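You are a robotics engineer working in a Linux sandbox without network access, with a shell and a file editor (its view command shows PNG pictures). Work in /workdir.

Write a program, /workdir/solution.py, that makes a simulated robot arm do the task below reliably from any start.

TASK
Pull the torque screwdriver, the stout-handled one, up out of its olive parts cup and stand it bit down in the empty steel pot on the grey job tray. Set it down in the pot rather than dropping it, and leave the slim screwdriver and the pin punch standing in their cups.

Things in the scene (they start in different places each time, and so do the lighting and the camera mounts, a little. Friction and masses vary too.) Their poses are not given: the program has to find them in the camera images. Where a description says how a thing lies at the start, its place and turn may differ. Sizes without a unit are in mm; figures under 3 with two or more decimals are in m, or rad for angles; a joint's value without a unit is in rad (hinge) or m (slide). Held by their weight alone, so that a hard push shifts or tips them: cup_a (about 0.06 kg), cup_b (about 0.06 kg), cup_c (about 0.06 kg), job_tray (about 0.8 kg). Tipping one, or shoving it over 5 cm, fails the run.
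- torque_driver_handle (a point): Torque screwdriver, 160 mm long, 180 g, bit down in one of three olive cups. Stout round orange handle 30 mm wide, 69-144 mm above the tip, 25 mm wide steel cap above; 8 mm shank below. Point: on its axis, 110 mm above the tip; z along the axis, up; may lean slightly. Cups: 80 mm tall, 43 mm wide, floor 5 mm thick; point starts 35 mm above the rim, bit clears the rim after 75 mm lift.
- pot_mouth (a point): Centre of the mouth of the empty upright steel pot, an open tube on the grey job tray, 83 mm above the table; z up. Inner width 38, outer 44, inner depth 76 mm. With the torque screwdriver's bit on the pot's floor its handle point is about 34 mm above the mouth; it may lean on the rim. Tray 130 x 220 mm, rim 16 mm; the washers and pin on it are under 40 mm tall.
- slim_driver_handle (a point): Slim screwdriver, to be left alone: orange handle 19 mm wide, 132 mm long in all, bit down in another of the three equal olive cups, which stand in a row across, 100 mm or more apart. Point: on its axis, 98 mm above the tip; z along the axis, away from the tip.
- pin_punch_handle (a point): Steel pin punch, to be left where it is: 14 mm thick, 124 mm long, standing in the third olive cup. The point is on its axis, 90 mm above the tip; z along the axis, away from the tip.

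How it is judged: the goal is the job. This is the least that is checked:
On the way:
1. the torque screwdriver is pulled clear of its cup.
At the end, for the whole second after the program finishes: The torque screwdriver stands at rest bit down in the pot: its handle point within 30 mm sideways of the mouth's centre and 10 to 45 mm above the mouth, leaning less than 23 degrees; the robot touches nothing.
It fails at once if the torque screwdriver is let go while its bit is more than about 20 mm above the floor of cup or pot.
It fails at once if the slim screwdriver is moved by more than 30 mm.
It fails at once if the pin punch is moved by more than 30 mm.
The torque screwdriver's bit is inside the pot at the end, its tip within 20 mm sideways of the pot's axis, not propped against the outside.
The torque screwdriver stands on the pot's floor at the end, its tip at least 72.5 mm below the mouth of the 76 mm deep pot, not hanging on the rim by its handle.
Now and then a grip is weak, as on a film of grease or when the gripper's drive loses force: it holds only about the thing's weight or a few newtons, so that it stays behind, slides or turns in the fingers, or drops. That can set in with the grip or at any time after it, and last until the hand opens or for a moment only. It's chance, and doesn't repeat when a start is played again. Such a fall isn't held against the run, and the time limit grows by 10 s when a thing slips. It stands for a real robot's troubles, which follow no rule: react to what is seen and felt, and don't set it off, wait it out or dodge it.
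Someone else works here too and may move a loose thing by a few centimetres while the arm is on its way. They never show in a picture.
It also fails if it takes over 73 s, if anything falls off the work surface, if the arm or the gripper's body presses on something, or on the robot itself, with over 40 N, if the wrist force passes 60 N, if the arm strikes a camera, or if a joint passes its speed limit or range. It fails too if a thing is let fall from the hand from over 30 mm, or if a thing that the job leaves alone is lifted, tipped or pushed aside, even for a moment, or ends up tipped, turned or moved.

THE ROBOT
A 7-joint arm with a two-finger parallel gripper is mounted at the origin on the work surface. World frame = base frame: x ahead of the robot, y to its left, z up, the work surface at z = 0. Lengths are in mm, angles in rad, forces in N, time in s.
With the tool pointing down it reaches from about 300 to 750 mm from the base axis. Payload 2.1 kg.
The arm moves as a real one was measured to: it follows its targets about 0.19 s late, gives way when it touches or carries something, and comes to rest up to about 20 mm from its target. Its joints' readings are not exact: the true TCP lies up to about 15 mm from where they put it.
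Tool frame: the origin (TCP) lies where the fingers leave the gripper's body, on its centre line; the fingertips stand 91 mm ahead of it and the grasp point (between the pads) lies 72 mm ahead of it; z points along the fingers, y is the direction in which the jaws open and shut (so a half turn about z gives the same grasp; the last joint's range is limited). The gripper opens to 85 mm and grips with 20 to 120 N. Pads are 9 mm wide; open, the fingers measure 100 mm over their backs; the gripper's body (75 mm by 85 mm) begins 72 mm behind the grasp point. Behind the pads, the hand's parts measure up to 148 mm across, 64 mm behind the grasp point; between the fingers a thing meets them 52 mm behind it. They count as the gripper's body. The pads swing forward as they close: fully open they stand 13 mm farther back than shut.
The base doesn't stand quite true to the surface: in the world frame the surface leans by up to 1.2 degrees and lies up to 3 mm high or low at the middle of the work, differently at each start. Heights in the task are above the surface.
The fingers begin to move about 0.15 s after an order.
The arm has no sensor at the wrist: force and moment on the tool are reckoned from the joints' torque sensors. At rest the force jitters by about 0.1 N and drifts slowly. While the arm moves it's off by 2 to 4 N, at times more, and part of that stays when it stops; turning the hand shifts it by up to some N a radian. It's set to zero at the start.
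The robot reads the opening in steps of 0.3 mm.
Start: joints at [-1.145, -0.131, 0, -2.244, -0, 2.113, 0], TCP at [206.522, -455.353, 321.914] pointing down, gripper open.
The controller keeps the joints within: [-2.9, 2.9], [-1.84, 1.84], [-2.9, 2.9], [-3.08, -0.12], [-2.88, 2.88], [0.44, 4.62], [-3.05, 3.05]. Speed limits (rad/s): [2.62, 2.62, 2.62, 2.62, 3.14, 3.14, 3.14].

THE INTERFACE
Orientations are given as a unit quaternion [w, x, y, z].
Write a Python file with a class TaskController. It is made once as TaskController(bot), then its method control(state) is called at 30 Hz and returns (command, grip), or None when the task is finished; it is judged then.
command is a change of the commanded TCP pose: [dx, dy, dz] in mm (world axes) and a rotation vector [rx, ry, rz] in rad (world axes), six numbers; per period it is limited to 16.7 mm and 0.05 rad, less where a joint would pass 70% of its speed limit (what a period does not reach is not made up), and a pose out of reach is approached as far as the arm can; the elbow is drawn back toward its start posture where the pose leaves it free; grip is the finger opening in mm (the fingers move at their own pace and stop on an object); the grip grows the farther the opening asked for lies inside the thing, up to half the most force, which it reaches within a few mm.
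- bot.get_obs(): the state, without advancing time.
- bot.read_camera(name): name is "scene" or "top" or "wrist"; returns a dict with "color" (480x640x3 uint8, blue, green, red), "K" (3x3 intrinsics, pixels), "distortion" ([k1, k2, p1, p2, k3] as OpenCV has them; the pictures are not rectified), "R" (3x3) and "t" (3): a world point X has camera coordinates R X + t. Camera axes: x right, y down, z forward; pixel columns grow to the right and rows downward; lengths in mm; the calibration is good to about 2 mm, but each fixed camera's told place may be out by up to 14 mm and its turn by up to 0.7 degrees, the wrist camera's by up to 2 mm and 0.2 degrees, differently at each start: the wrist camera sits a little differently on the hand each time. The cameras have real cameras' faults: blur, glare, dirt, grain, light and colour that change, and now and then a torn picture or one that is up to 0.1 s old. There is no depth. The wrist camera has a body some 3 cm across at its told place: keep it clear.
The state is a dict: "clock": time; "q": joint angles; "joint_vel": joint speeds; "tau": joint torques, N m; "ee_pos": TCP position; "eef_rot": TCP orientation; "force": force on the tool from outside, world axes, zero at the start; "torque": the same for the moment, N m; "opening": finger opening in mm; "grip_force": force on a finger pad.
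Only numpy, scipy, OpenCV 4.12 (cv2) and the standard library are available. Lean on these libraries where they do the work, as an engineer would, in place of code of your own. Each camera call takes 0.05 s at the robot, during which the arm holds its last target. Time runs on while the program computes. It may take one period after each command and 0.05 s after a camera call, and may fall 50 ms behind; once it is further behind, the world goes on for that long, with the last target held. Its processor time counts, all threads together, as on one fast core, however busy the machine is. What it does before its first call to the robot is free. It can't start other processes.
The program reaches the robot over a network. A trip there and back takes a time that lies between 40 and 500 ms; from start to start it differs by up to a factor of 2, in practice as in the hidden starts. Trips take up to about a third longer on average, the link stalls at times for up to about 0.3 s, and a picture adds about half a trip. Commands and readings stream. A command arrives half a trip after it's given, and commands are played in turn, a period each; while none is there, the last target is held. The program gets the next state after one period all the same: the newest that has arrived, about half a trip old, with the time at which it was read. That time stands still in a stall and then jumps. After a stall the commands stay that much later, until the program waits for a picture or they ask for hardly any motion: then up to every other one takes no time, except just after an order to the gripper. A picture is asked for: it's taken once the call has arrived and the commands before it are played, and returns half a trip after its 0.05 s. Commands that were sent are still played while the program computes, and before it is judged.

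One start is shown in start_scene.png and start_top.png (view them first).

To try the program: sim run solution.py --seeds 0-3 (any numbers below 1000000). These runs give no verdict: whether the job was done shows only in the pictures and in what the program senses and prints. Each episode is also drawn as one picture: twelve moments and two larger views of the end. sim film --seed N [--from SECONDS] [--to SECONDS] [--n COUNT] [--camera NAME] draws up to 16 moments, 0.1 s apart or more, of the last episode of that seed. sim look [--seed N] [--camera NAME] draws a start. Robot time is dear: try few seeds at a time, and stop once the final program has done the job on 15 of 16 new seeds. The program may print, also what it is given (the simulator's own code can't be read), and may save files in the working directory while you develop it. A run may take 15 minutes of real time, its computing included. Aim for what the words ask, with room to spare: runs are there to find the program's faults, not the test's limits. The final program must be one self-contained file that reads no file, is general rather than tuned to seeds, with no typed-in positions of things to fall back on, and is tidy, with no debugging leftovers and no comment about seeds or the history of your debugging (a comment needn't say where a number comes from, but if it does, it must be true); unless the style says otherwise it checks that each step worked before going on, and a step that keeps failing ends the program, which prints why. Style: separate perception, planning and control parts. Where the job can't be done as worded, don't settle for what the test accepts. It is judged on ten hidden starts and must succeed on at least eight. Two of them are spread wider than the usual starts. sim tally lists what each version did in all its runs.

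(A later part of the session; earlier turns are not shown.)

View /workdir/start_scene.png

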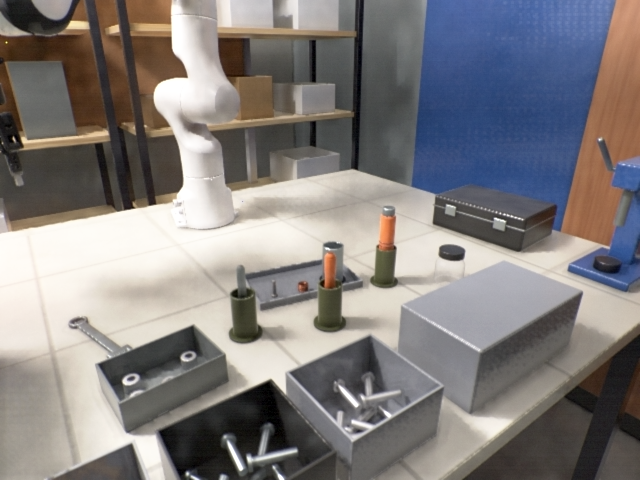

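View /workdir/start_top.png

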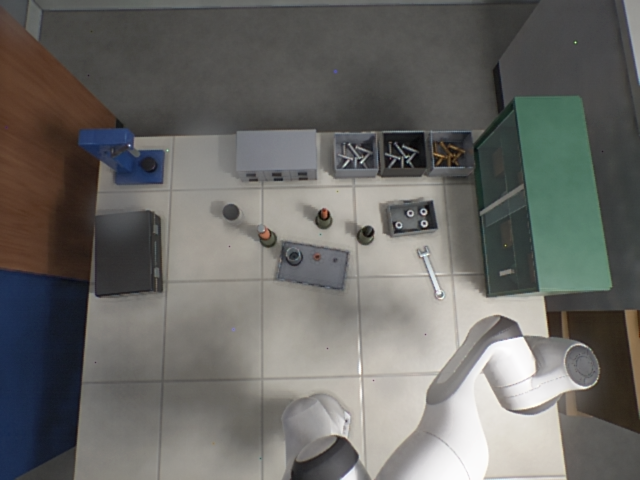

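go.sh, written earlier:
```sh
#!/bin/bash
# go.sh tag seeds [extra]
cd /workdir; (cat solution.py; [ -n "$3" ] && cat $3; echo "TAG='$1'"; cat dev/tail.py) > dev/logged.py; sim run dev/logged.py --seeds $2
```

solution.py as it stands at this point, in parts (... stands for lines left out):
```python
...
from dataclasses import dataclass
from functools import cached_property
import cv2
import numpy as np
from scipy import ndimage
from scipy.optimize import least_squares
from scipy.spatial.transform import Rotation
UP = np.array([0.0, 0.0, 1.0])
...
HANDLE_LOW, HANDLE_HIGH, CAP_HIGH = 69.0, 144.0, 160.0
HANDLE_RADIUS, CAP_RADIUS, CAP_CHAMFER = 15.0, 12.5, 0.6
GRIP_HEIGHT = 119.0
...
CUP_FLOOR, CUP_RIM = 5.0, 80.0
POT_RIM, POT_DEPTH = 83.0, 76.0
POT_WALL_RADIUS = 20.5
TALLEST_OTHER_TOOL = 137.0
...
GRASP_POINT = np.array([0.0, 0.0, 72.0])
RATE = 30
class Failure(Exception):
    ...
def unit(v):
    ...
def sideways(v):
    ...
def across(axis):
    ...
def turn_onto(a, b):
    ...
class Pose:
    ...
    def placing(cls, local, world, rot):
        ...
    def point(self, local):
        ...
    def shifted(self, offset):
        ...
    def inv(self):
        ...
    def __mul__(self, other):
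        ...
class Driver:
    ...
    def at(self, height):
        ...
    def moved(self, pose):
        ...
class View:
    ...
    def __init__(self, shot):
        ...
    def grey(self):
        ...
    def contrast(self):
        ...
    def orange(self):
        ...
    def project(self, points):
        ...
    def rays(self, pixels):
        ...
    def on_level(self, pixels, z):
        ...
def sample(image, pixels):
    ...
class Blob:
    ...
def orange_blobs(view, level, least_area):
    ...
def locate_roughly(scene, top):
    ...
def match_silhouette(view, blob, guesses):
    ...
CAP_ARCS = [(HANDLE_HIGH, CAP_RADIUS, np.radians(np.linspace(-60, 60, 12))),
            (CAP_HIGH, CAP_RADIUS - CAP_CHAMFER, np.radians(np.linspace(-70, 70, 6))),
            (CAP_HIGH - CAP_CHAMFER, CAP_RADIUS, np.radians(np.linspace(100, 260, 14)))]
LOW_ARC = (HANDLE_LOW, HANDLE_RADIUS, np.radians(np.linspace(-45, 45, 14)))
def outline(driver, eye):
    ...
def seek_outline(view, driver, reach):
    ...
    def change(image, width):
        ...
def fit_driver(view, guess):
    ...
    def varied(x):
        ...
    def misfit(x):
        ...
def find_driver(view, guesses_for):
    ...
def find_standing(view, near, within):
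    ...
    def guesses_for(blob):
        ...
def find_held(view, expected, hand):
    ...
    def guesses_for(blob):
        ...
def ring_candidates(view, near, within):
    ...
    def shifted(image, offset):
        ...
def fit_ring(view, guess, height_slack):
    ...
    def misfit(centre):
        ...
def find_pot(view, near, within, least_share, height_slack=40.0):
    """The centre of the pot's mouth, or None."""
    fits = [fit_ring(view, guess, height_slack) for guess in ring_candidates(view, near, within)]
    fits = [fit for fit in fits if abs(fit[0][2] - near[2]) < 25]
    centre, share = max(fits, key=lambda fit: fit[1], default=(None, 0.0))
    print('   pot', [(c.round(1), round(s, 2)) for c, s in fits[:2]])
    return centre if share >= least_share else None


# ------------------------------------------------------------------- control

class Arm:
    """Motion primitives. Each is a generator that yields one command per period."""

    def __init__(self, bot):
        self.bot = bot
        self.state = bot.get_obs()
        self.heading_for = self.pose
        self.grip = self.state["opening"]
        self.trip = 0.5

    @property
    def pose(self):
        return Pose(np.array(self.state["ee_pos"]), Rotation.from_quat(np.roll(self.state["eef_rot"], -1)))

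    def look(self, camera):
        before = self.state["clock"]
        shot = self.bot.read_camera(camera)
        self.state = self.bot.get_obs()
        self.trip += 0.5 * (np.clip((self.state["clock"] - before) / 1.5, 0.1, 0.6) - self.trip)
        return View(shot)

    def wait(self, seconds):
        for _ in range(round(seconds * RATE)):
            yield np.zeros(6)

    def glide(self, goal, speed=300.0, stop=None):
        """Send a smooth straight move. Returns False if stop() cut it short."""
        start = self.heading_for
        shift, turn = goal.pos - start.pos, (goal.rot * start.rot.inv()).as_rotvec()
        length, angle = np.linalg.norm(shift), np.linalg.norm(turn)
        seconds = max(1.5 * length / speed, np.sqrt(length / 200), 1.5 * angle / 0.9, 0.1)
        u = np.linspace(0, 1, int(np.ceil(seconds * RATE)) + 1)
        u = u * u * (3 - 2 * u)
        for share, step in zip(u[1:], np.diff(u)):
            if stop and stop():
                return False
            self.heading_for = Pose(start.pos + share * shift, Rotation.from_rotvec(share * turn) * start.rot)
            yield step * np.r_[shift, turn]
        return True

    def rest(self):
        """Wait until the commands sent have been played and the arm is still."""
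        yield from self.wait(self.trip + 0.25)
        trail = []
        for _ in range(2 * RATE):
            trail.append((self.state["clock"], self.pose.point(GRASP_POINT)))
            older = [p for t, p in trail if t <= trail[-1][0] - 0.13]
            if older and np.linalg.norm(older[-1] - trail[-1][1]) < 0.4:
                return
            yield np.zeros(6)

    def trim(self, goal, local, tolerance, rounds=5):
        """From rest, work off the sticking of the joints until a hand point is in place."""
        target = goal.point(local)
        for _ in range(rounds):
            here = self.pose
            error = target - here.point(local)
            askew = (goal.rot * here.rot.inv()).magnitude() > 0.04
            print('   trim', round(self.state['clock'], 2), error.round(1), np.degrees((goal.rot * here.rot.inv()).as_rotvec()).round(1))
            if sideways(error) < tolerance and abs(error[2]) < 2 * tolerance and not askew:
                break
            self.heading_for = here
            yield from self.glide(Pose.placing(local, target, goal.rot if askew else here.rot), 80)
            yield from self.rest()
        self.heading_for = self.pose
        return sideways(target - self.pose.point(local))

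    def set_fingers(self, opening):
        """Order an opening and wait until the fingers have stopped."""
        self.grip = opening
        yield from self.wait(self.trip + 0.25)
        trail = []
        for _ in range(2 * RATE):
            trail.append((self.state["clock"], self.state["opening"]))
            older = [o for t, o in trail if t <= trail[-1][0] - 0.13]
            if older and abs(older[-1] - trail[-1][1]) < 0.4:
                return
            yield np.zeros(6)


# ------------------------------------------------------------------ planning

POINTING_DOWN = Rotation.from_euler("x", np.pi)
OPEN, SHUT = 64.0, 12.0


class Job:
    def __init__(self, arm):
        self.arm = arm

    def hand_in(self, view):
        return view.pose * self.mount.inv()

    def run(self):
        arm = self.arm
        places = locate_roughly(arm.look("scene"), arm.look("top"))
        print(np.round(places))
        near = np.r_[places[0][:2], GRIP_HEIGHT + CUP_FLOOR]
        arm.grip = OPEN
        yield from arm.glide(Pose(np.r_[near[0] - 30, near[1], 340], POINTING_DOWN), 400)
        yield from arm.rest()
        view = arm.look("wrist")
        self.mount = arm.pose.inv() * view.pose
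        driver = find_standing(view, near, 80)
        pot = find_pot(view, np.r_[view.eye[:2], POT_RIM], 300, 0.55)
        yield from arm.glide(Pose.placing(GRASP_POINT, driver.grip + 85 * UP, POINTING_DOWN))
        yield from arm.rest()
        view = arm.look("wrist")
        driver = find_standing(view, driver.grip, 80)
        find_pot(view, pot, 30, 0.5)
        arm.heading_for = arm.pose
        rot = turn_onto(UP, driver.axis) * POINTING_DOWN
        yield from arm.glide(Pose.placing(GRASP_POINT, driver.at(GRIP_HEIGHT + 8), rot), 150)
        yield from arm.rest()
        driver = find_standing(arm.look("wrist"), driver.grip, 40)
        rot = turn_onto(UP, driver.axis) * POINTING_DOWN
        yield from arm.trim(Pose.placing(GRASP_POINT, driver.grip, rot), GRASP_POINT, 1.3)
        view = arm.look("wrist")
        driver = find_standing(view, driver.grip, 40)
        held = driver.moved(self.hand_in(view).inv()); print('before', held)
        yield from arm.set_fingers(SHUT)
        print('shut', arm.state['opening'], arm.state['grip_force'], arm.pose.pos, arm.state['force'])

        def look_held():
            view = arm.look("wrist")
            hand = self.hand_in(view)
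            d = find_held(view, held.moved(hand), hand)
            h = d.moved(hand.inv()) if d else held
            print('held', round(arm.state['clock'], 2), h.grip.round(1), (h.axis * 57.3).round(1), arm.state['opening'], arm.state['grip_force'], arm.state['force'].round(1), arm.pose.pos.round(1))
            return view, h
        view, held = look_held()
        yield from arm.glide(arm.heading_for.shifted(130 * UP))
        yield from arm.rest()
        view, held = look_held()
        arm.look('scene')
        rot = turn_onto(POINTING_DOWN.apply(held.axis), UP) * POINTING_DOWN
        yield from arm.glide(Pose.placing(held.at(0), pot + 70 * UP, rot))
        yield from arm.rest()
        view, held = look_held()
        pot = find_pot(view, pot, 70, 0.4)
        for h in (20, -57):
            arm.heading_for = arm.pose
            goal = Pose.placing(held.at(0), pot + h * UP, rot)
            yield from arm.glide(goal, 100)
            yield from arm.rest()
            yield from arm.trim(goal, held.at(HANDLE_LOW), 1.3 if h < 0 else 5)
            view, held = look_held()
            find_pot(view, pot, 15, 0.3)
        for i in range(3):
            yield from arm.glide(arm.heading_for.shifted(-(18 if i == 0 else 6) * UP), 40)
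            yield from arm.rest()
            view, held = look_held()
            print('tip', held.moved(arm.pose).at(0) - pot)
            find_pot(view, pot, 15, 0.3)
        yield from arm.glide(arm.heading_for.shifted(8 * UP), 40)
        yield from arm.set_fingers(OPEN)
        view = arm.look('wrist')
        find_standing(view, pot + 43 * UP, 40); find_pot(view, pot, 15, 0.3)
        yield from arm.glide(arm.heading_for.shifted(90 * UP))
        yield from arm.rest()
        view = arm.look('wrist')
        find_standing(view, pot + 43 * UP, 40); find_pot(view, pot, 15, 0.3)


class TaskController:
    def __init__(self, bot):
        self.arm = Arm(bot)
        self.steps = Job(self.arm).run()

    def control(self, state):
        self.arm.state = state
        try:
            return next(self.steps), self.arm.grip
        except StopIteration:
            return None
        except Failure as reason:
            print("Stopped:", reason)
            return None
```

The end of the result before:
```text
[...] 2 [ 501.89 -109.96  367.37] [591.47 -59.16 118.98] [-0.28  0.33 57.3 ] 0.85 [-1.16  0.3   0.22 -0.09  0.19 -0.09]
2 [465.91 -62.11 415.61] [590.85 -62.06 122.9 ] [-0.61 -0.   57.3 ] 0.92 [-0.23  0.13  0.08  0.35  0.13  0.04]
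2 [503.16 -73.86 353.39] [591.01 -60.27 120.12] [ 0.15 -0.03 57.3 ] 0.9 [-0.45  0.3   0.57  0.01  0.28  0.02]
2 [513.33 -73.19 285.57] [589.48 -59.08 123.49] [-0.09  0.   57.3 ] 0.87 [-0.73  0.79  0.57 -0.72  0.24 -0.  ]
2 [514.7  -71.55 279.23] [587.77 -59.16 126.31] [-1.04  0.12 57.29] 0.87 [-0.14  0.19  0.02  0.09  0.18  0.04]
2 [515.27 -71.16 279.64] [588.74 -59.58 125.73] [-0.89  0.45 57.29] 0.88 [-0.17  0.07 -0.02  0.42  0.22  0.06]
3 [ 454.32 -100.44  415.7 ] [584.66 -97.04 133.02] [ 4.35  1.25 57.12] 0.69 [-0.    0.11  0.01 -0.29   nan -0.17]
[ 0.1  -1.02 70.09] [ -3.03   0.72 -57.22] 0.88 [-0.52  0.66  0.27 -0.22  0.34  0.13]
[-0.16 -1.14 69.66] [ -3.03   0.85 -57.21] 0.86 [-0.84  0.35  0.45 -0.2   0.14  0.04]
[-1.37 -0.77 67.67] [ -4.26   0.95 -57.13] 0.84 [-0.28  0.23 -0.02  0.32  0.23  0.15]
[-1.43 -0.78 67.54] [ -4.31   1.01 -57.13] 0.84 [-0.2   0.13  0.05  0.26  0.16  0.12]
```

```bash
cd /workdir; python3 - <<'E'
s=open('solution.py').read()
a=s.index("# ------------------------------------------------------------------- control"); b=s.index("class TaskController")
new='''# ------------------------------------------------------------------- control

# Modified Denavit-Hartenberg rows of the arm: a, d, alpha.
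LINKS = [(0, 333, 0), (0, 0, -np.pi / 2), (0, 316, np.pi / 2), (82.5, 0, np.pi / 2),
         (-82.5, 384, -np.pi / 2), (0, 0, np.pi / 2), (88, 0, np.pi / 2)]
FLANGE_OFFSET, TCP_OFFSET = 107.0, 207.8
# The arm follows its target as if on springs (SI units), against dry friction in the joints (N m).
JOINT_STIFFNESS = np.diag([40.0, 30, 50, 25, 35, 25, 10])
FLANGE_STIFFNESS = np.diag([400.0, 400, 400, 15, 15, 15])
JOINT_FRICTION = np.array([0.35, 0.8, 0.4, 0.8, 0.72, 0.66, 0.48])
MM_PER_M = np.array([1000.0, 1000, 1000, 1, 1, 1])


def jacobian(q, offset):
    """The Jacobian (m and rad) of the point that lies offset along the last joint's axis."""
    frame, origin, origins, axes = np.eye(3), np.zeros(3), [], []
    for (a, d, alpha), angle in zip(LINKS, q):
        origin = origin + a * frame[:, 0]
        frame = frame @ cv2.Rodrigues(np.array([alpha, 0.0, 0]))[0] @ cv2.Rodrigues(angle * UP)[0]
        origin = origin + d * frame[:, 2]
        origins.append(origin)
        axes.append(frame[:, 2])
    levers = (origin + offset * frame[:, 2] - np.array(origins)) / 1000
    return np.vstack([np.cross(axes, levers).T, np.transpose(axes)])


class FrictionLead:
    """Keeps the target just so far ahead of the arm that the springs overcome the friction."""

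    def __init__(self):
        self.wanted = np.zeros(7)
        self.direction = np.zeros(7)
        self.lead = np.zeros(6)

    def command(self, q, step):
        if not step.any() and np.allclose(self.direction, self.wanted):
            return step
        at_tcp, at_flange = jacobian(q, TCP_OFFSET), jacobian(q, FLANGE_OFFSET)
        joint_step = np.linalg.lstsq(at_tcp, step / MM_PER_M, rcond=0.01)[0]
        self.wanted = np.clip(self.wanted + joint_step / 0.001, -1, 1)
        self.direction += np.clip(self.wanted - self.direction, -0.35, 0.35)
        stiffness = JOINT_STIFFNESS + at_flange.T @ FLANGE_STIFFNESS @ at_flange
        lead = MM_PER_M * (at_tcp @ np.linalg.solve(stiffness, JOINT_FRICTION * self.direction))
        step, self.lead = step + lead - self.lead, lead
        return step


class Arm:
    """Motion primitives. Each is a generator that yields one step of the hand per period."""

    def __init__(self, bot):
        self.bot = bot
        self.state = bot.get_obs()
        self.heading_for = self.pose
        self.grip = self.state["opening"]
        self.trip = 0.5
        self.friction = FrictionLead()

    @property
    def pose(self):
        return Pose(np.array(self.state["ee_pos"]), Rotation.from_quat(np.roll(self.state["eef_rot"], -1)))

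    def command(self, step):
        return self.friction.command(self.state["q"], step), self.grip

    def look(self, camera):
        before = self.state["clock"]
        shot = self.bot.read_camera(camera)
        self.state = self.bot.get_obs()
        self.trip += 0.5 * (np.clip((self.state["clock"] - before) / 1.5, 0.1, 0.6) - self.trip)
        return View(shot)

    def wait(self, seconds):
        for _ in range(round(seconds * RATE)):
            yield np.zeros(6)

    def wait_until_steady(self, reading, change):
        """Wait until what was sent has been played and a reading has stopped changing."""
        yield from self.wait(self.trip + 0.25)
        trail = []
        for _ in range(2 * RATE):
            now = self.state["clock"]
            trail.append((now, reading()))
            older = [value for time, value in trail if time <= now - 0.13]
            if older and np.linalg.norm(older[-1] - trail[-1][1]) < change:
                return
            yield np.zeros(6)

    def rest(self):
        """Come to rest, and reckon further moves from where the arm really is."""
        yield from self.wait_until_steady(lambda: self.pose.point(GRASP_POINT), 0.5)
        self.heading_for = self.pose

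    def set_fingers(self, opening):
        self.grip = opening
        yield from self.wait_until_steady(lambda: self.state["opening"], 0.4)

    def glide(self, goal, speed=300.0, stop=None):
        """Send a smooth straight move. Returns False if stop() cut it short."""
        start = self.heading_for
        shift, turn = goal.pos - start.pos, (goal.rot * start.rot.inv()).as_rotvec()
        length, angle = np.linalg.norm(shift), np.linalg.norm(turn)
        seconds = max(1.5 * length / speed, np.sqrt(length / 200), 1.5 * angle / 0.9, 0.2)
        u = np.linspace(0, 1, int(np.ceil(seconds * RATE)) + 1)
        u = u * u * (3 - 2 * u)
        for share, step in zip(u[1:], np.diff(u)):
            if stop and stop():
                return False
            self.heading_for = Pose(start.pos + share * shift, Rotation.from_rotvec(share * turn) * start.rot)
            yield step * np.r_[shift, turn]
        return True

    def lower(self, goal, speed):
        """Move down and come to rest, easing off if something is in the way. Returns whether it was."""
        unloaded = self.state["force"][2]

        def pressing():
            return self.state["force"][2] - unloaded > 6.0

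        if (yield from self.glide(goal, speed, pressing)):
            yield from self.wait_until_steady(lambda: self.pose.point(GRASP_POINT), 0.5)
        overshoot = self.pose.pos[2] - self.heading_for.pos[2]
        pushed = self.state["force"][2] - unloaded
        print('   lower', round(self.state['clock'], 2), (self.pose.pos - self.heading_for.pos).round(1), round(pushed, 1))
        if pushed < 2.0 or overshoot < 6.0:
            self.heading_for = self.pose
            return False
        yield from self.glide(self.heading_for.shifted((overshoot - 4.0) * UP), 200)
        yield from self.rest()
        return True

    def trim(self, goal, local, tolerance):
        """From rest, work off the remaining error until a point of the hand is in place."""
        target = goal.point(local)
        for _ in range(4):
            here = self.pose
            error = target - here.point(local)
            askew = (goal.rot * here.rot.inv()).magnitude() > 0.04
            print('   trim', round(self.state['clock'], 2), error.round(1), np.degrees((goal.rot * here.rot.inv()).as_rotvec()).round(1))
            if sideways(error) < tolerance and abs(error[2]) < 2 * tolerance and not askew:
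                return
            yield from self.glide(Pose.placing(local, target, goal.rot if askew else here.rot), 80)
            yield from self.rest()


# ------------------------------------------------------------------ planning

POINTING_DOWN = Rotation.from_euler("x", np.pi)
OPEN, SHUT = 64.0, 12.0
EMPTY_BELOW = 18.0          # finger opening under which nothing is held
SURVEY_HEIGHT = 340.0       # of the TCP
HOVER = 65.0                # of the bit above the pot's mouth, clear of the other tools
POISED = 52.0               # depth of the bit in the pot with the handle still above the rim


class Lost(Exception):
    """The screwdriver is not in the hand."""


class Job:
    """The steps of the task. Each is a generator, run through Arm's primitives."""

    def __init__(self, arm):
        self.arm = arm
        self.mount = None       # the wrist camera's pose in the hand
        self.pot = None         # the centre of the pot's mouth
        self.held = None        # the screwdriver in the hand's frame

    def run(self):
        driver = yield from self.survey()
        for _ in range(5):
            try:
                yield from self.grasp(driver)
                if not self.in_pot(self.carried()):
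                    yield from self.pull_out()
                    yield from self.carry()
                yield from self.insert()
                yield from self.let_go()
            except Lost as reason:
                print("Going back for the screwdriver:", reason)
                yield from self.let_go()
            driver = yield from self.find_again()
            if self.seated(driver):
                print("The screwdriver stands in the pot.")
                return
        raise Failure("the screwdriver could not be stood in the pot in five attempts")

    # Looking

    def hand_in(self, view):
        return view.pose * self.mount.inv()

    def carried(self):
        return self.held.moved(self.arm.pose)

    def in_pot(self, driver):
        tip = driver.at(0) - self.pot
        return sideways(tip) < POT_WALL_RADIUS + 4 and tip[2] < -10 and driver.axis[2] > 0.9

    def seated(self, driver):
        print('seated?', driver.at(0) - self.pot, driver.at(HANDLE_LOW) - self.pot)
        centred = sideways(driver.at(HANDLE_LOW) - self.pot) < 6
        return self.in_pot(driver) and centred and self.pot[2] - driver.at(0)[2] > POT_DEPTH - 8

    def update_pot(self, view, within=70):
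        """Follow the pot wherever it shows well. Returns whether it did."""
        pot = find_pot(view, self.pot, within, 0.55)
        if pot is not None:
            self.pot = fit_ring(view, view.on_level(view.project(pot), (pot[2] + self.pot[2]) / 2), 0.1)[0]
        return pot is not None

    def look_at_standing(self, near):
        for _ in range(3):
            view = self.arm.look("wrist")
            driver = find_standing(view, near, 90)
            if driver:
                return driver, view
        return None, view

    def look_at_held(self):
        """Measure how the screwdriver sits in the hand."""
        for _ in range(3):
            view = self.arm.look("wrist")
            if self.arm.state["opening"] < EMPTY_BELOW:
                raise Lost("it slipped out of the fingers")
            hand = self.hand_in(view)
            driver = find_held(view, self.held.moved(hand), hand)
            if driver:
                self.held = h = driver.moved(hand.inv())
                arm = self.arm
                print('held', round(arm.state['clock'], 2), h.grip.round(1), (h.axis * 57.3).round(1), h.at(0).round(1), round(arm.state['opening'], 1), round(arm.state['grip_force']), arm.state['force'].round(1))
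                return view
        raise Failure("something is between the fingers, but it isn't seen to be the screwdriver")

    def survey(self):
        """Find the screwdriver roughly with the fixed cameras, then it and the pot from the wrist."""
        arm = self.arm
        arm.grip = OPEN
        for _ in range(3):
            places = locate_roughly(arm.look("scene"), arm.look("top"))
            if places:
                break
        else:
            raise Failure("the fixed cameras show no orange handle")
        near = np.r_[places[0][:2], GRIP_HEIGHT + CUP_FLOOR]
        driver = None
        for offset in ((-30, 0), (-70, 110), (-70, -110), (-140, 0), (30, 0)):
            yield from arm.glide(Pose(np.r_[near[:2] + offset, SURVEY_HEIGHT], POINTING_DOWN), 400)
            yield from arm.rest()
            view = arm.look("wrist")
            self.mount = arm.pose.inv() * view.pose
            driver = find_standing(view, near, 400) or driver
            if self.pot is None:
                self.pot = find_pot(view, np.r_[view.eye[:2], POT_RIM], 320, 0.55)
            if driver and self.pot is not None:
                return driver
        raise Failure("the pot was not found" if driver else "the torque screwdriver was not found")

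    def find_again(self):
        arm = self.arm
        driver, view = self.look_at_standing(arm.pose.point(GRASP_POINT) * [1, 1, 0] + 124 * UP)
        if driver:
            self.update_pot(view)
            return driver
        raise Failure("the screwdriver was not found again")
        yield

    # Moving

    def grasp(self, driver):
        """Come down over the standing screwdriver, looking on the way, and grip its handle."""
        arm = self.arm

        def over(rise):
            return Pose.placing(GRASP_POINT, driver.at(GRIP_HEIGHT + rise), turn_onto(UP, driver.axis) * POINTING_DOWN)

        for _ in range(4):
            goal = over(85)
            if np.linalg.norm(goal.pos - arm.pose.pos) > 10:
                yield from arm.glide(goal)
                yield from arm.rest()
            driver, view = self.look_at_standing(driver.grip)
            if driver is None:
                raise Lost("it is not where it was seen")
            self.update_pot(view)
            if sideways(over(85).point(GRASP_POINT) - arm.pose.point(GRASP_POINT)) < 9:
                break
        else:
            raise Failure("the hand could not be brought over the screwdriver")
        if (yield from arm.lower(over(4), 130)):
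            raise Lost("the hand met something on its way down")
        for _ in range(3):
            driver, view = self.look_at_standing(driver.grip)
            if driver is None:
                raise Lost("it is not between the fingers")
            error = np.linalg.norm(over(0).point(GRASP_POINT) - arm.pose.point(GRASP_POINT))
            yield from arm.trim(over(0), GRASP_POINT, 1.4)
            if error < 8:
                break
        self.held = driver.moved(arm.pose.inv())
        yield from arm.set_fingers(SHUT)
        if not 23 < arm.state["opening"] < 2 * HANDLE_RADIUS + 3:
            raise Lost("the fingers did not close on the stout handle")

    def hand_is_empty(self):
        return self.arm.state["opening"] < EMPTY_BELOW

    def pull_out(self):
        """Draw the screwdriver out along its axis; if it slides, put it back for a fresh grip."""
        arm = self.arm
        start, before = arm.pose, self.carried()
        gripped = self.held
        yield from arm.glide(start.shifted(105 * before.axis), 200, self.hand_is_empty)
        yield from arm.wait(0.25)
        view = self.look_at_held()
        slide = (gripped.grip - self.held.grip) @ gripped.axis
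        if slide > 12:
            yield from arm.lower(start.shifted((slide - 10) * before.axis), 100)
            raise Lost("it slid in the fingers")

    def upright(self, height, place):
        """The hand's pose that holds the screwdriver upright with a point of it at a place."""
        rot = self.arm.heading_for.rot
        return Pose.placing(self.held.at(height), place, turn_onto(rot.apply(self.held.axis), UP) * rot)

    def carry(self):
        arm = self.arm
        tip = self.held.moved(arm.heading_for).at(0)
        goal = self.pot + HOVER * UP
        raised = np.r_[tip[:2] + 15 * unit(goal[:2] - tip[:2]), goal[2]]
        for place in (raised, goal):
            if not (yield from arm.glide(self.upright(0, place), 300, self.hand_is_empty)):
                break
        yield from arm.rest()

    def insert(self):
        """Lower the screwdriver into the pot in stages until its bit rests on the floor."""
        arm = self.arm
        touching = False
        for _ in range(9):
            view = self.look_at_held()
            inside = self.in_pot(self.carried())
            if inside:
                pot = find_pot(view, self.pot, 15, 0.3, 0.1)
                self.pot = self.pot if pot is None else pot
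            elif not self.update_pot(view):
                aside = self.pot + [55, 0, HOVER]
                yield from arm.glide(self.upright(0, aside), 200)
                yield from arm.rest()
                continue
            driver = self.carried()
            depth = self.pot[2] - driver.at(0)[2]
            off_centre = sideways(driver.at(HANDLE_LOW) - self.pot)
            print('insert', round(arm.state['clock'], 2), touching, driver.at(0) - self.pot, driver.at(HANDLE_LOW) - self.pot)
            if touching and (depth > POT_DEPTH - 2.5 or depth > POT_DEPTH - 7 and off_centre < 2.5):
                return
            if touching:
                yield from arm.glide(arm.pose.shifted(18 * UP), 100)
                yield from arm.rest()
                touching = False
            elif not inside:
                far_off = sideways(driver.at(0) - self.pot) > 12
                yield from arm.glide(self.upright(0, self.pot + (HOVER if far_off else 25) * UP), 200)
                if far_off:
                    yield from arm.rest()
                else:
                    touching = yield from arm.lower(self.upright(0, self.pot - POISED * UP), 80)
            else:
                yield from arm.trim(self.upright(0, self.pot - (POISED + 4) * UP), self.held.at(HANDLE_LOW), 1.4)
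                gap = self.carried().at(0)[2] - (self.pot[2] - POT_DEPTH)
                touching = yield from arm.lower(arm.pose.shifted(-(gap + 13) * UP), 45)
        raise Failure("the screwdriver would not go down to the pot's floor")

    def let_go(self):
        arm = self.arm
        yield from arm.set_fingers(OPEN)
        yield from arm.rest()
        pose = arm.pose
        rise = max(self.pot[2] + 125 - pose.point(GRASP_POINT)[2], 0)
        yield from arm.glide(pose.shifted(pose.rot.apply([0, 0, -rise])), 200)
        yield from arm.rest()


'''
s=s[:a]+new+s[b:]
s=s.replace("return next(self.steps), self.arm.grip","return self.arm.command(next(self.steps))")
s=s.replace("[(c.round(1), round(s, 2)) for c, s in fits[:2]]","[(*c.round(1).tolist(), round(float(s), 2)) for c, s in fits[:2]]")
open('solution.py','w').write(s)
E
dev/go.sh b 1-3
```

```text
seed 1: stopped at 73.00 s: out of time (73.0 s, 2.77 s of it while the program computed)
  peaks (forces smoothed over 0.04 s; joint_speed as a share of its limit): {'wrist_N': 9.22, 'joint_speed': 0.27}
  printed:
       drv 0.85 0.95 [653.4  57.4 126.5] [ 0.8  0.7 57.3]
       pot [(568.3, -27.1, 84.1, 1.0), (820.0, -246.9, 81.0, 0.26)]
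       drv 0.8 0.94 [651.9  58.4 124.7] [ 1.1  1.4 57.3]
       pot [(566.7, -26.0, 83.7, 1.0), (652.9, 57.9, 61.5, 0.46)]
       lower 10.71 [-2.2 -0.3  0.6] -0.2
       drv 0.91 0.86 [652.3  60.4 122.9] [ 1.3  1.3 57.3]
       trim 11.47 [ 2.7  3.2 -6.4] [ 0.9  0.  -0.2]
       trim 12.76 [ 1.7  0.1 -1.3] [ 0.9  0.1 -0.3]
       trim 13.86 [-0.1  0.2 -0.6] [ 1.   0.1 -0.1]
       drv 0.84 0.88 [656.3  66.3 231.9] [-0.4  0.5 57.3]
    held 16.68 [-1.8  0.7 69. ] [ -1.6   0.7 -57.3] [  1.5  -0.8 187.9] 28.0 58 [ 1.2  3.4 -2.4]
       drv 0.85 0.84 [567.4 -23.8 264.1] [ 1.3 -1.2 57.3]
    held 19.93 [-2.2  0.6 68.6] [ -1.2   0.8 -57.3] [  0.2  -1.  187.6] 28.0 58 [ 2.5  1.7 -1.8]
       pot [(568.0, -27.0, 82.8, 0.92), (567.9, -83.1, 75.9, 0.19)]
    insert 19.93 False [-3.39910598  6.62166654 61.988579  ] [ -1.81827755   5.0018429  130.95144692]
       lower 22.84 [-1.9  2.9 -0.3] 2.0
       drv 0.84 0.91 [566.7 -24.3 149.1] [ 0.2  0.1 57.3]
    held 23.5 [-2.2  0.5 69.3] [ -0.6   0.9 -57.3] [ -1.   -1.3 188.3] 28.0 58 [1.1 4.4 0. ]
       pot [(567.1, -24.0, 83.3, 0.65), (533.5, -0.5, 83.3, 0.17)]
    insert 23.5 False [ -1.11880805   0.15805772 -53.0639901 ] [-0.80636402  0.08211201 15.9352607 ]
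       trim 23.5 [ 0.8 -0.1 -2.9] [-0.1 -0.3  0. ]
       trim 24.74 [ 0.3  0.  -1.2] [-0.1 -0.2  0. ]
       lower 26.84 [ 0.8 -0.1 15.9] 8.4
       drv 0.83 0.9 [568.5 -24.5 129.3] [-0.4  0.  57.3]
    held 28.73 [-2.1  0.5 69.3] [ -0.8   0.9 -57.3] [ -0.5  -1.4 188.3] 28.0 59 [0.9 3.8 0.9]
       pot [(566.8, -23.5, 83.3, 0.6), (593.5, -27.5, 83.3, 0.22)]
    insert 28.73 True [  2.07921608  -0.28484907 -72.85716609] [ 1.67610353 -0.48303781 -3.85862827]
       drv 0.62 0.74 [556.9 -28.9 145.1] [-5.3 -2.8 57. ]
       pot [(570.2, -84.8, 58.4, 0.22), (567.2, -25.6, 82.5, 0.46)]
    seated? [  1.05076046   0.35089047 -56.56347205] [-5.29125914 -2.98210485 12.06356293]
       drv 0.79 0.73 [557.9 -28.7 143.1] [-4.5 -0.9 57.1]
       pot [(568.4, -25.2, 80.6, 0.46), (662.1, 57.5, 78.2, 0.22)]
       lower 37.71 [-0.8 -1.4 -3.1] -0.6
       drv 0.85 0.63 [557.8 -26.6 141.9] [-3.3 -1.2 57.2]
       trim 38.38 [ 0.9  4.  -2.2] [ 0.7  1.3 -0. ]
       trim 39.67 [-0.   0.  -2.5] [ 0.6  1.4 -0.1]
       drv 0.83 0.86 [559.2 -27.  129.9] [-7.5 -1.7 56.8]
    held 41.42 [-0.9  0.3 86.7] [ -2.6   1.3 -57.2] [  4.5  -2.4 205.6] 27.2 59 [1.1 3.4 1.7]
       pot [(567.4, -23.4, 83.3, 0.46), (536.7, -24.4, 83.3, 0.22)]
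    insert 41.42 False [  7.05558986   0.78311675 -71.1850685 ] [-1.94389992 -1.53210986 -2.81366432]
       trim 41.42 [ 1.9  1.5 15.8] [-1.9  7.5 -0. ]
       trim 43.15 [ 0.7 -1.9  4.1] [-0.4 -0.1 -0.1]
       trim 44.17 [-1.6 -1.2  0.4] [-0.3 -0.  -0.2]
       trim 45.21 [-1.5 -0.7  0.4] [-0.2 -0.  -0.1]
       lower 48.18 [-1.9 -0.9 16.4] 10.7
       drv 0.86 0.9 [565.6 -25.2 129.1] [ 1.1  0.4 57.3]
    held 50.07 [-1.3  0.4 87.5] [ -1.3   1.  -57.3] [  1.5  -1.7 206.5] 27.2 59 [1.7 2.6 1.4]
       pot [(566.0, -24.0, 83.3, 0.61), (538.6, -25.9, 83.3, 0.1)]
    insert 50.07 True [ -3.06923421  -1.40363521 -73.03020706] [-1.71389332 -1.08617521 -4.04425001]
       drv 0.8 0.66 [566.4 -31.1 139.5] [ 4.2 -3.1 57.1]
       pot [(565.7, -26.1, 88.7, 0.54), (648.3, 41.6, 78.7, 0.19)]
    seated? [ -8.4044341   -0.70935931 -62.3096233 ] [-3.34242359 -4.40628594  6.40506788]
       drv 0.82 0.65 [567.6 -30.9 134.3] [ 3.6 -0.7 57.2]
       pot [(566.7, -26.2, 78.4, 0.56), (569.4, -87.3, 63.3, 0.21)]
       lower 58.46 [ 0.9  0.4 -2.1] 0.4
       drv 0.81 0.86 [564.9 -29.4 129. ] [ 0.5 -1.8 57.3]
       trim 59.15 [-3.9  0.9 -7.2] [ 0.8 -3.2 -0.3]
       trim 60.72 [-1.4 -2.1 -1. ] [0.  0.1 0. ]
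       trim 61.76 [0.1 0.9 0.4] [0.1 0.  0.1]
       drv 0.87 0.86 [564.9 -29.  129.7] [ 0.3 -2.  57.3]
       trim 62.55 [0.1 1.3 1. ] [ 0.3 -0.2  0.1]
       drv 0.84 0.88 [564.8 -29.7 129.4] [ 0.3 -2.3 57.3]
    held 64.35 [-0.1  0.5 72. ] [ -0.1   0.6 -57.3] [ -0.   -0.8 191. ] 28.0 60 [1.5 3.  0.4]
       pot [(566.6, -24.4, 80.9, 0.49), (589.1, -30.4, 80.9, 0.19)]
    insert 64.35 False [ -2.66080826   0.10659533 -70.22094657] [-2.30900484 -2.86058185 -1.2856719 ]
       trim 64.35 [ 2.3  2.9 14.3] [-2.5 -0.3 -0. ]
       trim 65.87 [1.3 0.1 2.4] [-0.2 -0.1 -0.3]
       lower 67.77 [-0.7 -0.2 18.6] 11.8
       drv 0.85 0.91 [565.2 -25.5 129.6] [ 0.1  0.2 57.3]
    held 69.67 [-0.3  0.5 72.1] [  0.4   0.5 -57.3] [ -1.2  -0.5 191.1] 28.0 60 [0.6 2.6 0.4]
       pot [(567.1, -24.3, 80.9, 0.6), (590.7, -28.2, 80.9, 0.19)]
    insert 69.67 True [ -2.33521635  -0.91059337 -70.13248617] [-2.20482207 -0.86499303 -1.13262445]
    saved data/b_30476.pkl
seed 2: ran (41.37 s, 1.67 s of it while the program computed)
  peaks (forces smoothed over 0.04 s; joint_speed as a share of its limit): {'wrist_N': 11.15, 'joint_speed': 0.22}
  printed:
       drv 0.82 0.86 [591.5 -62.1 121.7] [-1.  -0.1 57.3]
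       pot [(473.6, 144.8, 80.9, 1.0), (804.0, -323.4, 82.2, 0.35)]
       drv 0.87 0.83 [589.3 -60.3 124.5] [-1.2 -0.2 57.3]
       pot [(472.2, 147.2, 79.9, 0.97)]
       lower 8.77 [-2.2 -2.3 -0.9] 0.3
       drv 0.8 0.83 [588.1 -58.9 126.8] [-1.2  0.1 57.3]
       trim 9.29 [ 1.3  5.1 -0.6] [ 0.6 -0.2 -0.2]
       trim 10.43 [-0.3 -1.2 -1.4] [ 0.8 -0.1 -0.4]
       drv 0.86 0.82 [589.1 -56.1 231.8] [ 0.  -0.1 57.3]
    held 13.0 [ 1.4 -1.1 76.1] [  1.3   0.5 -57.3] [ -1.2  -2.1 195. ] 28.2 59 [ 0.1  0.1 -2.1]
       drv 0.87 0.85 [470.5 150.7 265. ] [-0.8 -0.9 57.3]
    held 16.38 [ 0.4 -0.9 74.3] [  0.1   0.7 -57.3] [  0.2  -2.2 193.3] 28.2 59 [ 0.1  1.3 -1. ]
       pot [(474.8, 146.1, 86.1, 0.93)]
    insert 16.38 False [-3.55366751  7.14631192 62.82266143] [ -4.45706566   5.87149602 131.8049687 ]
       lower 19.31 [-1.2 -2.6 -0.6] -0.1
       drv 0.89 0.83 [474.2 143.5 149.5] [ 0.4 -0.  57.3]
    held 19.93 [ 0.2 -0.9 74.3] [  0.6   0.7 -57.3] [ -1.   -2.3 193.3] 28.2 59 [-0.4  1.7 -1.1]
       pot [(473.8, 148.7, 83.2, 0.46), (450.2, 147.5, 83.2, 0.15)]
    insert 19.93 False [ -0.46606     -4.88585655 -52.67817882] [ 0.03918601 -4.97408625 16.31991494]
       trim 19.93 [-0.   5.  -3.3] [-0.1 -0.4 -0. ]
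       trim 21.09 [ 1.2 -1.9 -0.9] [-0.1 -0.4 -0.1]
       trim 22.12 [-1.1  3.3 -0.2] [-0.1 -0.3  0.2]
       trim 23.11 [ 1.  -3.2 -0. ] [-0.1 -0.3 -0.1]
       lower 26.04 [ 0.3  0.4 16.1] 9.9
       drv 0.82 0.83 [475.3 146.2 130.3] [-0.1 -0.5 57.3]
    held 27.62 [ 0.  -0.8 73.6] [  0.4   1.  -57.3] [ -0.8  -3.  192.6] 28.2 60 [-1.5 -0.3  1.5]
       pot [(473.4, 149.0, 83.2, 0.47), (449.6, 147.6, 83.2, 0.11)]
    insert 27.62 True [  2.14622687  -1.57732444 -71.88086265] [ 2.04571169 -2.16786237 -2.88346298]
       drv 0.8 0.82 [477.  146.1 142.3] [ 0.2 -0.1 57.3]
    held 29.45 [ 0.3 -0.9 74.4] [  0.6   0.8 -57.3] [ -0.9  -2.5 193.4] 28.2 59 [ 1.1 -0.2 -2.2]
       pot [(473.5, 148.7, 83.2, 0.46), (447.6, 148.5, 83.2, 0.17)]
    insert 29.45 False [  2.98103715  -2.1804754  -59.97488938] [ 3.2736201  -2.34567514  9.02429253]
       trim 29.45 [-3.3  2.3  4. ] [-0.1 -0.2  0. ]
       trim 30.58 [ 0.3 -2.3  0.4] [-0.1 -0.3 -0.2]
       trim 31.71 [-0.5  1.9  0.5] [-0.1 -0.3  0.1]
       trim 32.64 [ 0.2 -0.7  0.1] [-0.1 -0.3 -0.2]
       lower 34.58 [-1.4 -0.2 16.1] 10.8
       drv 0.86 0.8 [472.4 149.2 130.3] [-0.9 -0.2 57.3]
    held 36.12 [ 0.1 -0.9 73.7] [ -0.3   0.7 -57.3] [  0.8  -2.4 192.7] 28.2 59 [0.2 0.  0.1]
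       pot [(473.6, 149.0, 83.3, 0.43), (448.8, 148.5, 83.2, 0.18)]
    insert 36.12 True [  0.66883371   0.75444464 -71.88560604] [-0.40860783  0.49910126 -2.89449126]
       drv 0.88 0.87 [472.7 148.1 131.8] [-3.4 -0.2 57.2]
       pot [(473.5, 147.4, 87.7, 0.46), (463.1, 186.3, 95.6, 0.22)]
    seated? [  6.22920242  -0.59226934 -70.24567437] [ 2.09794727 -0.78613218 -1.3697341 ]
    The screwdriver stands in the pot.
    saved data/b_26848.pkl
seed 3: stopped at 73.00 s: out of time (73.0 s, 2.77 s of it while the program computed)
  peaks (forces smoothed over 0.04 s; joint_speed as a share of its limit): {'wrist_N': 10.83, 'joint_speed': 0.19}
  printed:
       drv 0.87 0.68 [583.3 -97.5 135.8] [ 4.2  1.6 57.1]
       pot [(443.4, 117.9, 75.5, 0.6), (550.6, -171.4, 69.4, 0.35)]
       drv 0.77 0.65 [582.  -96.  139.2] [ 2.1  1.3 57.2]
       pot [(440.4, 124.5, 66.5, 0.49), (398.7, 130.7, 62.1, 0.14)]
       lower 10.93 [-0.7 -1.4 -1.2] 1.6
       drv 0.83 0.66 [581.9 -93.9 136.1] [ 3.3  1.9 57.2]
       trim 11.87 [ 0.3  3.4 -5.8] [-0.4  1.3  1.3]
       trim 13.18 [ 0.8 -1.9 -2.7] [-0.2  1.3  0.7]
       trim 14.41 [ 0.8  3.3 -0. ] [0.1 1.3 0.3]
       trim 15.62 [-0.1 -1.8 -0.1] [ 0.2  1.3 -0.1]
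       drv 0.73 0.55 [590.  -89.2 240.7] [ 0.4  2.6 57.2]
    held 19.91 [-0.2 -1.7 72.5] [ -1.5  -1.  -57.3] [  3.    0.4 191.4] 27.7 60 [-0.4 -0.9 -4.3]
       drv 0.73 0.72 [446.1 119.7 242.8] [-0.8 -2.6 57.2]
    held 23.88 [ 2.7 -1.  86.1] [ -2.8   1.7 -57.2] [  8.4  -4.5 204.9] 27.7 60 [-0.3 -0.3 -3.2]
       pot [(445.7, 119.4, 80.9, 0.94), (431.0, 81.1, 88.9, 0.17)]
    insert 23.88 False [ 1.35707212  6.13352502 45.7783512 ] [  0.4174712    2.86144353 114.69431911]
       lower 26.88 [-1.2  0.8 -1. ] 0.6
       drv 0.79 0.71 [443.3 121.4 146.6] [ 0.5 -1.3 57.3]
    held 27.85 [ 0.7 -0.6 83.8] [ -2.1   2.1 -57.2] [  5.1  -5.  202.6] 27.7 60 [-0.6 -0.7 -2.9]
       pot [(444.8, 122.0, 78.2, 0.56), (417.5, 125.0, 78.2, 0.18)]
    insert 27.85 False [ -2.5538067    2.07098819 -50.47269825] [-1.9207209   0.47759168 18.50599621]
       trim 27.85 [ 1.9 -0.5 -5.5] [-1.3 -0.5 -0. ]
       trim 29.22 [-0.2  0.9 -0.9] [-1.4 -0.5  0.2]
       lower 31.33 [-0.2 -0.1 15.8] 12.2
       drv 0.81 0.72 [446.5 120.  124. ] [-1.2 -1.4 57.3]
    held 33.49 [ 1.9 -0.8 83.8] [ -3.6   2.1 -57.1] [  9.3  -5.1 202.5] 27.7 60 [-2.4 -0.3  0.6]
       pot [(444.6, 122.8, 78.2, 0.46), (411.9, 146.8, 78.2, 0.18)]
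    insert 33.49 True [ 4.43295690e+00  7.62799589e-03 -7.30810401e+01] [ 2.96906119 -1.67874494 -4.11718616]
       drv 0.79 0.76 [447.8 120.4 135.1] [ 1.  -0.5 57.3]
    held 35.75 [ 1.9 -0.8 86. ] [ -1.5   1.2 -57.3] [  5.   -3.4 204.9] 27.7 60 [-0.4 -0.6 -5. ]
       pot [(444.8, 122.4, 78.2, 0.4), (417.8, 124.8, 78.2, 0.21)]
    insert 35.75 False [  0.93340782  -1.04867938 -62.02396273] [ 2.11578783 -1.67996268  6.96301762]
       trim 35.75 [-2.1  1.7  6. ] [-0.5 -1.   0. ]
       trim 37.3 [ 0.3 -0.7  0.6] [-0.5 -1.  -0.2]
       lower 39.33 [-1.  -0.2 13.6] 10.4
       drv 0.81 0.75 [443.9 122.9 125.1] [-1.9 -1.5 57.2]
    held 41.35 [ 1.1 -0.8 82.8] [ -4.2   2.2 -57.1] [  9.9  -5.3 201.4] 27.7 60 [-1.  -0.6 -0.3]
       pot [(444.6, 122.6, 78.2, 0.42), (423.3, 122.3, 78.2, 0.17)]
    insert 41.35 True [  3.29172006   3.32814217 -71.93172854] [ 0.96873596  1.50017241 -2.99507449]
       drv 0.77 0.66 [440.8 111.  135.8] [ 0.7 -7.7 56.8]
       pot [(444.8, 120.9, 81.2, 0.53), (514.1, 44.8, 102.6, 0.28)]
    seated? [ -5.28661281   4.40277513 -60.28400292] [-4.43681962 -4.87906764  8.08357161]
       drv 0.84 0.81 [443.5 112.8 114.3] [-0.9 -5.4 57. ]
       pot [(439.9, 114.4, 100.1, 0.4), (517.9, 33.8, 89.3, 0.28)]
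       lower 51.23 [-0.2  1.6 -1.9] 0.9
       drv 0.84 0.81 [439.5 113.7 125.3] [-3.3 -6.6 56.8]
       trim 52.17 [-4.2 -0.   9. ] [ 1.4 -2.  -0.3]
       trim 53.63 [ 0.2 -0.9 -1.8] [-0.  -0.   0.2]
       drv 0.84 0.82 [439.3 113.6 126. ] [-3.4 -6.6 56.8]
       trim 54.59 [ 0.1 -0.9 -0.9] [-0.  -0.   0.2]
       drv 0.83 0.86 [440.9 115.4 124.2] [-2.8 -6.6 56.9]
    held 56.8 [ 1.4 -0.3 75.1] [  0.6  -0.1 -57.3] [ 1.000e-01 -2.000e-01  1.941e+02] 28.0 60 [-1.1  0.2 -1.5]
       pot [(444.9, 123.7, 78.2, 0.49), (461.2, 161.4, 78.2, 0.26)]
    insert 56.8 False [  1.71256544   5.30823848 -72.0027239 ] [-1.61849252 -2.63590251 -3.54255536]
       trim 56.8 [ 1.6  2.6 16.5] [-6.6  2.8  0. ]
       trim 58.72 [ 2.7 -0.3  4. ] [-0.4 -0.3 -0.2]
       trim 59.92 [-1.3 -0.2  0.1] [-0.2 -0.  -0.5]
       lower 61.98 [ 0.1 -0.7 16.2] 12.9
       drv 0.84 0.8 [446.1 123.  125.5] [-0.5 -0.3 57.3]
    held 63.99 [ 0.8 -0.3 74.2] [  0.3   0.1 -57.3] [ 1.000e-01 -5.000e-01  1.932e+02] 28.0 60 [-1.4  0.1 -0.1]
       pot [(444.3, 122.9, 78.2, 0.44), (421.4, 121.3, 78.2, 0.21)]
    insert 63.99 True [  2.87018988   0.57449261 -71.63721404] [ 2.27738336  0.24816492 -2.64053231]
       drv 0.86 0.7 [437.5 126.4 139.5] [-0.1  5.3 57.1]
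       pot [(444.5, 120.9, 79.9, 0.5)]
    seated? [ -6.53585845  -7.5231905  -57.17095698] [-6.64942301 -1.16214102 11.53511373]
       drv 0.77 0.66 [438.1 126.6 142.5] [-1.5  2.6 57.2]
       pot [(444.7, 121.4, 83.1, 0.36)]
    saved data/b_27586.pkl
seed 1 drawn, picture: /workdir/pics/film_10_1.png
seed 2 drawn, picture: /workdir/pics/film_10_2.png
seed 3 drawn, picture: /workdir/pics/film_10_3.png
3 run
```

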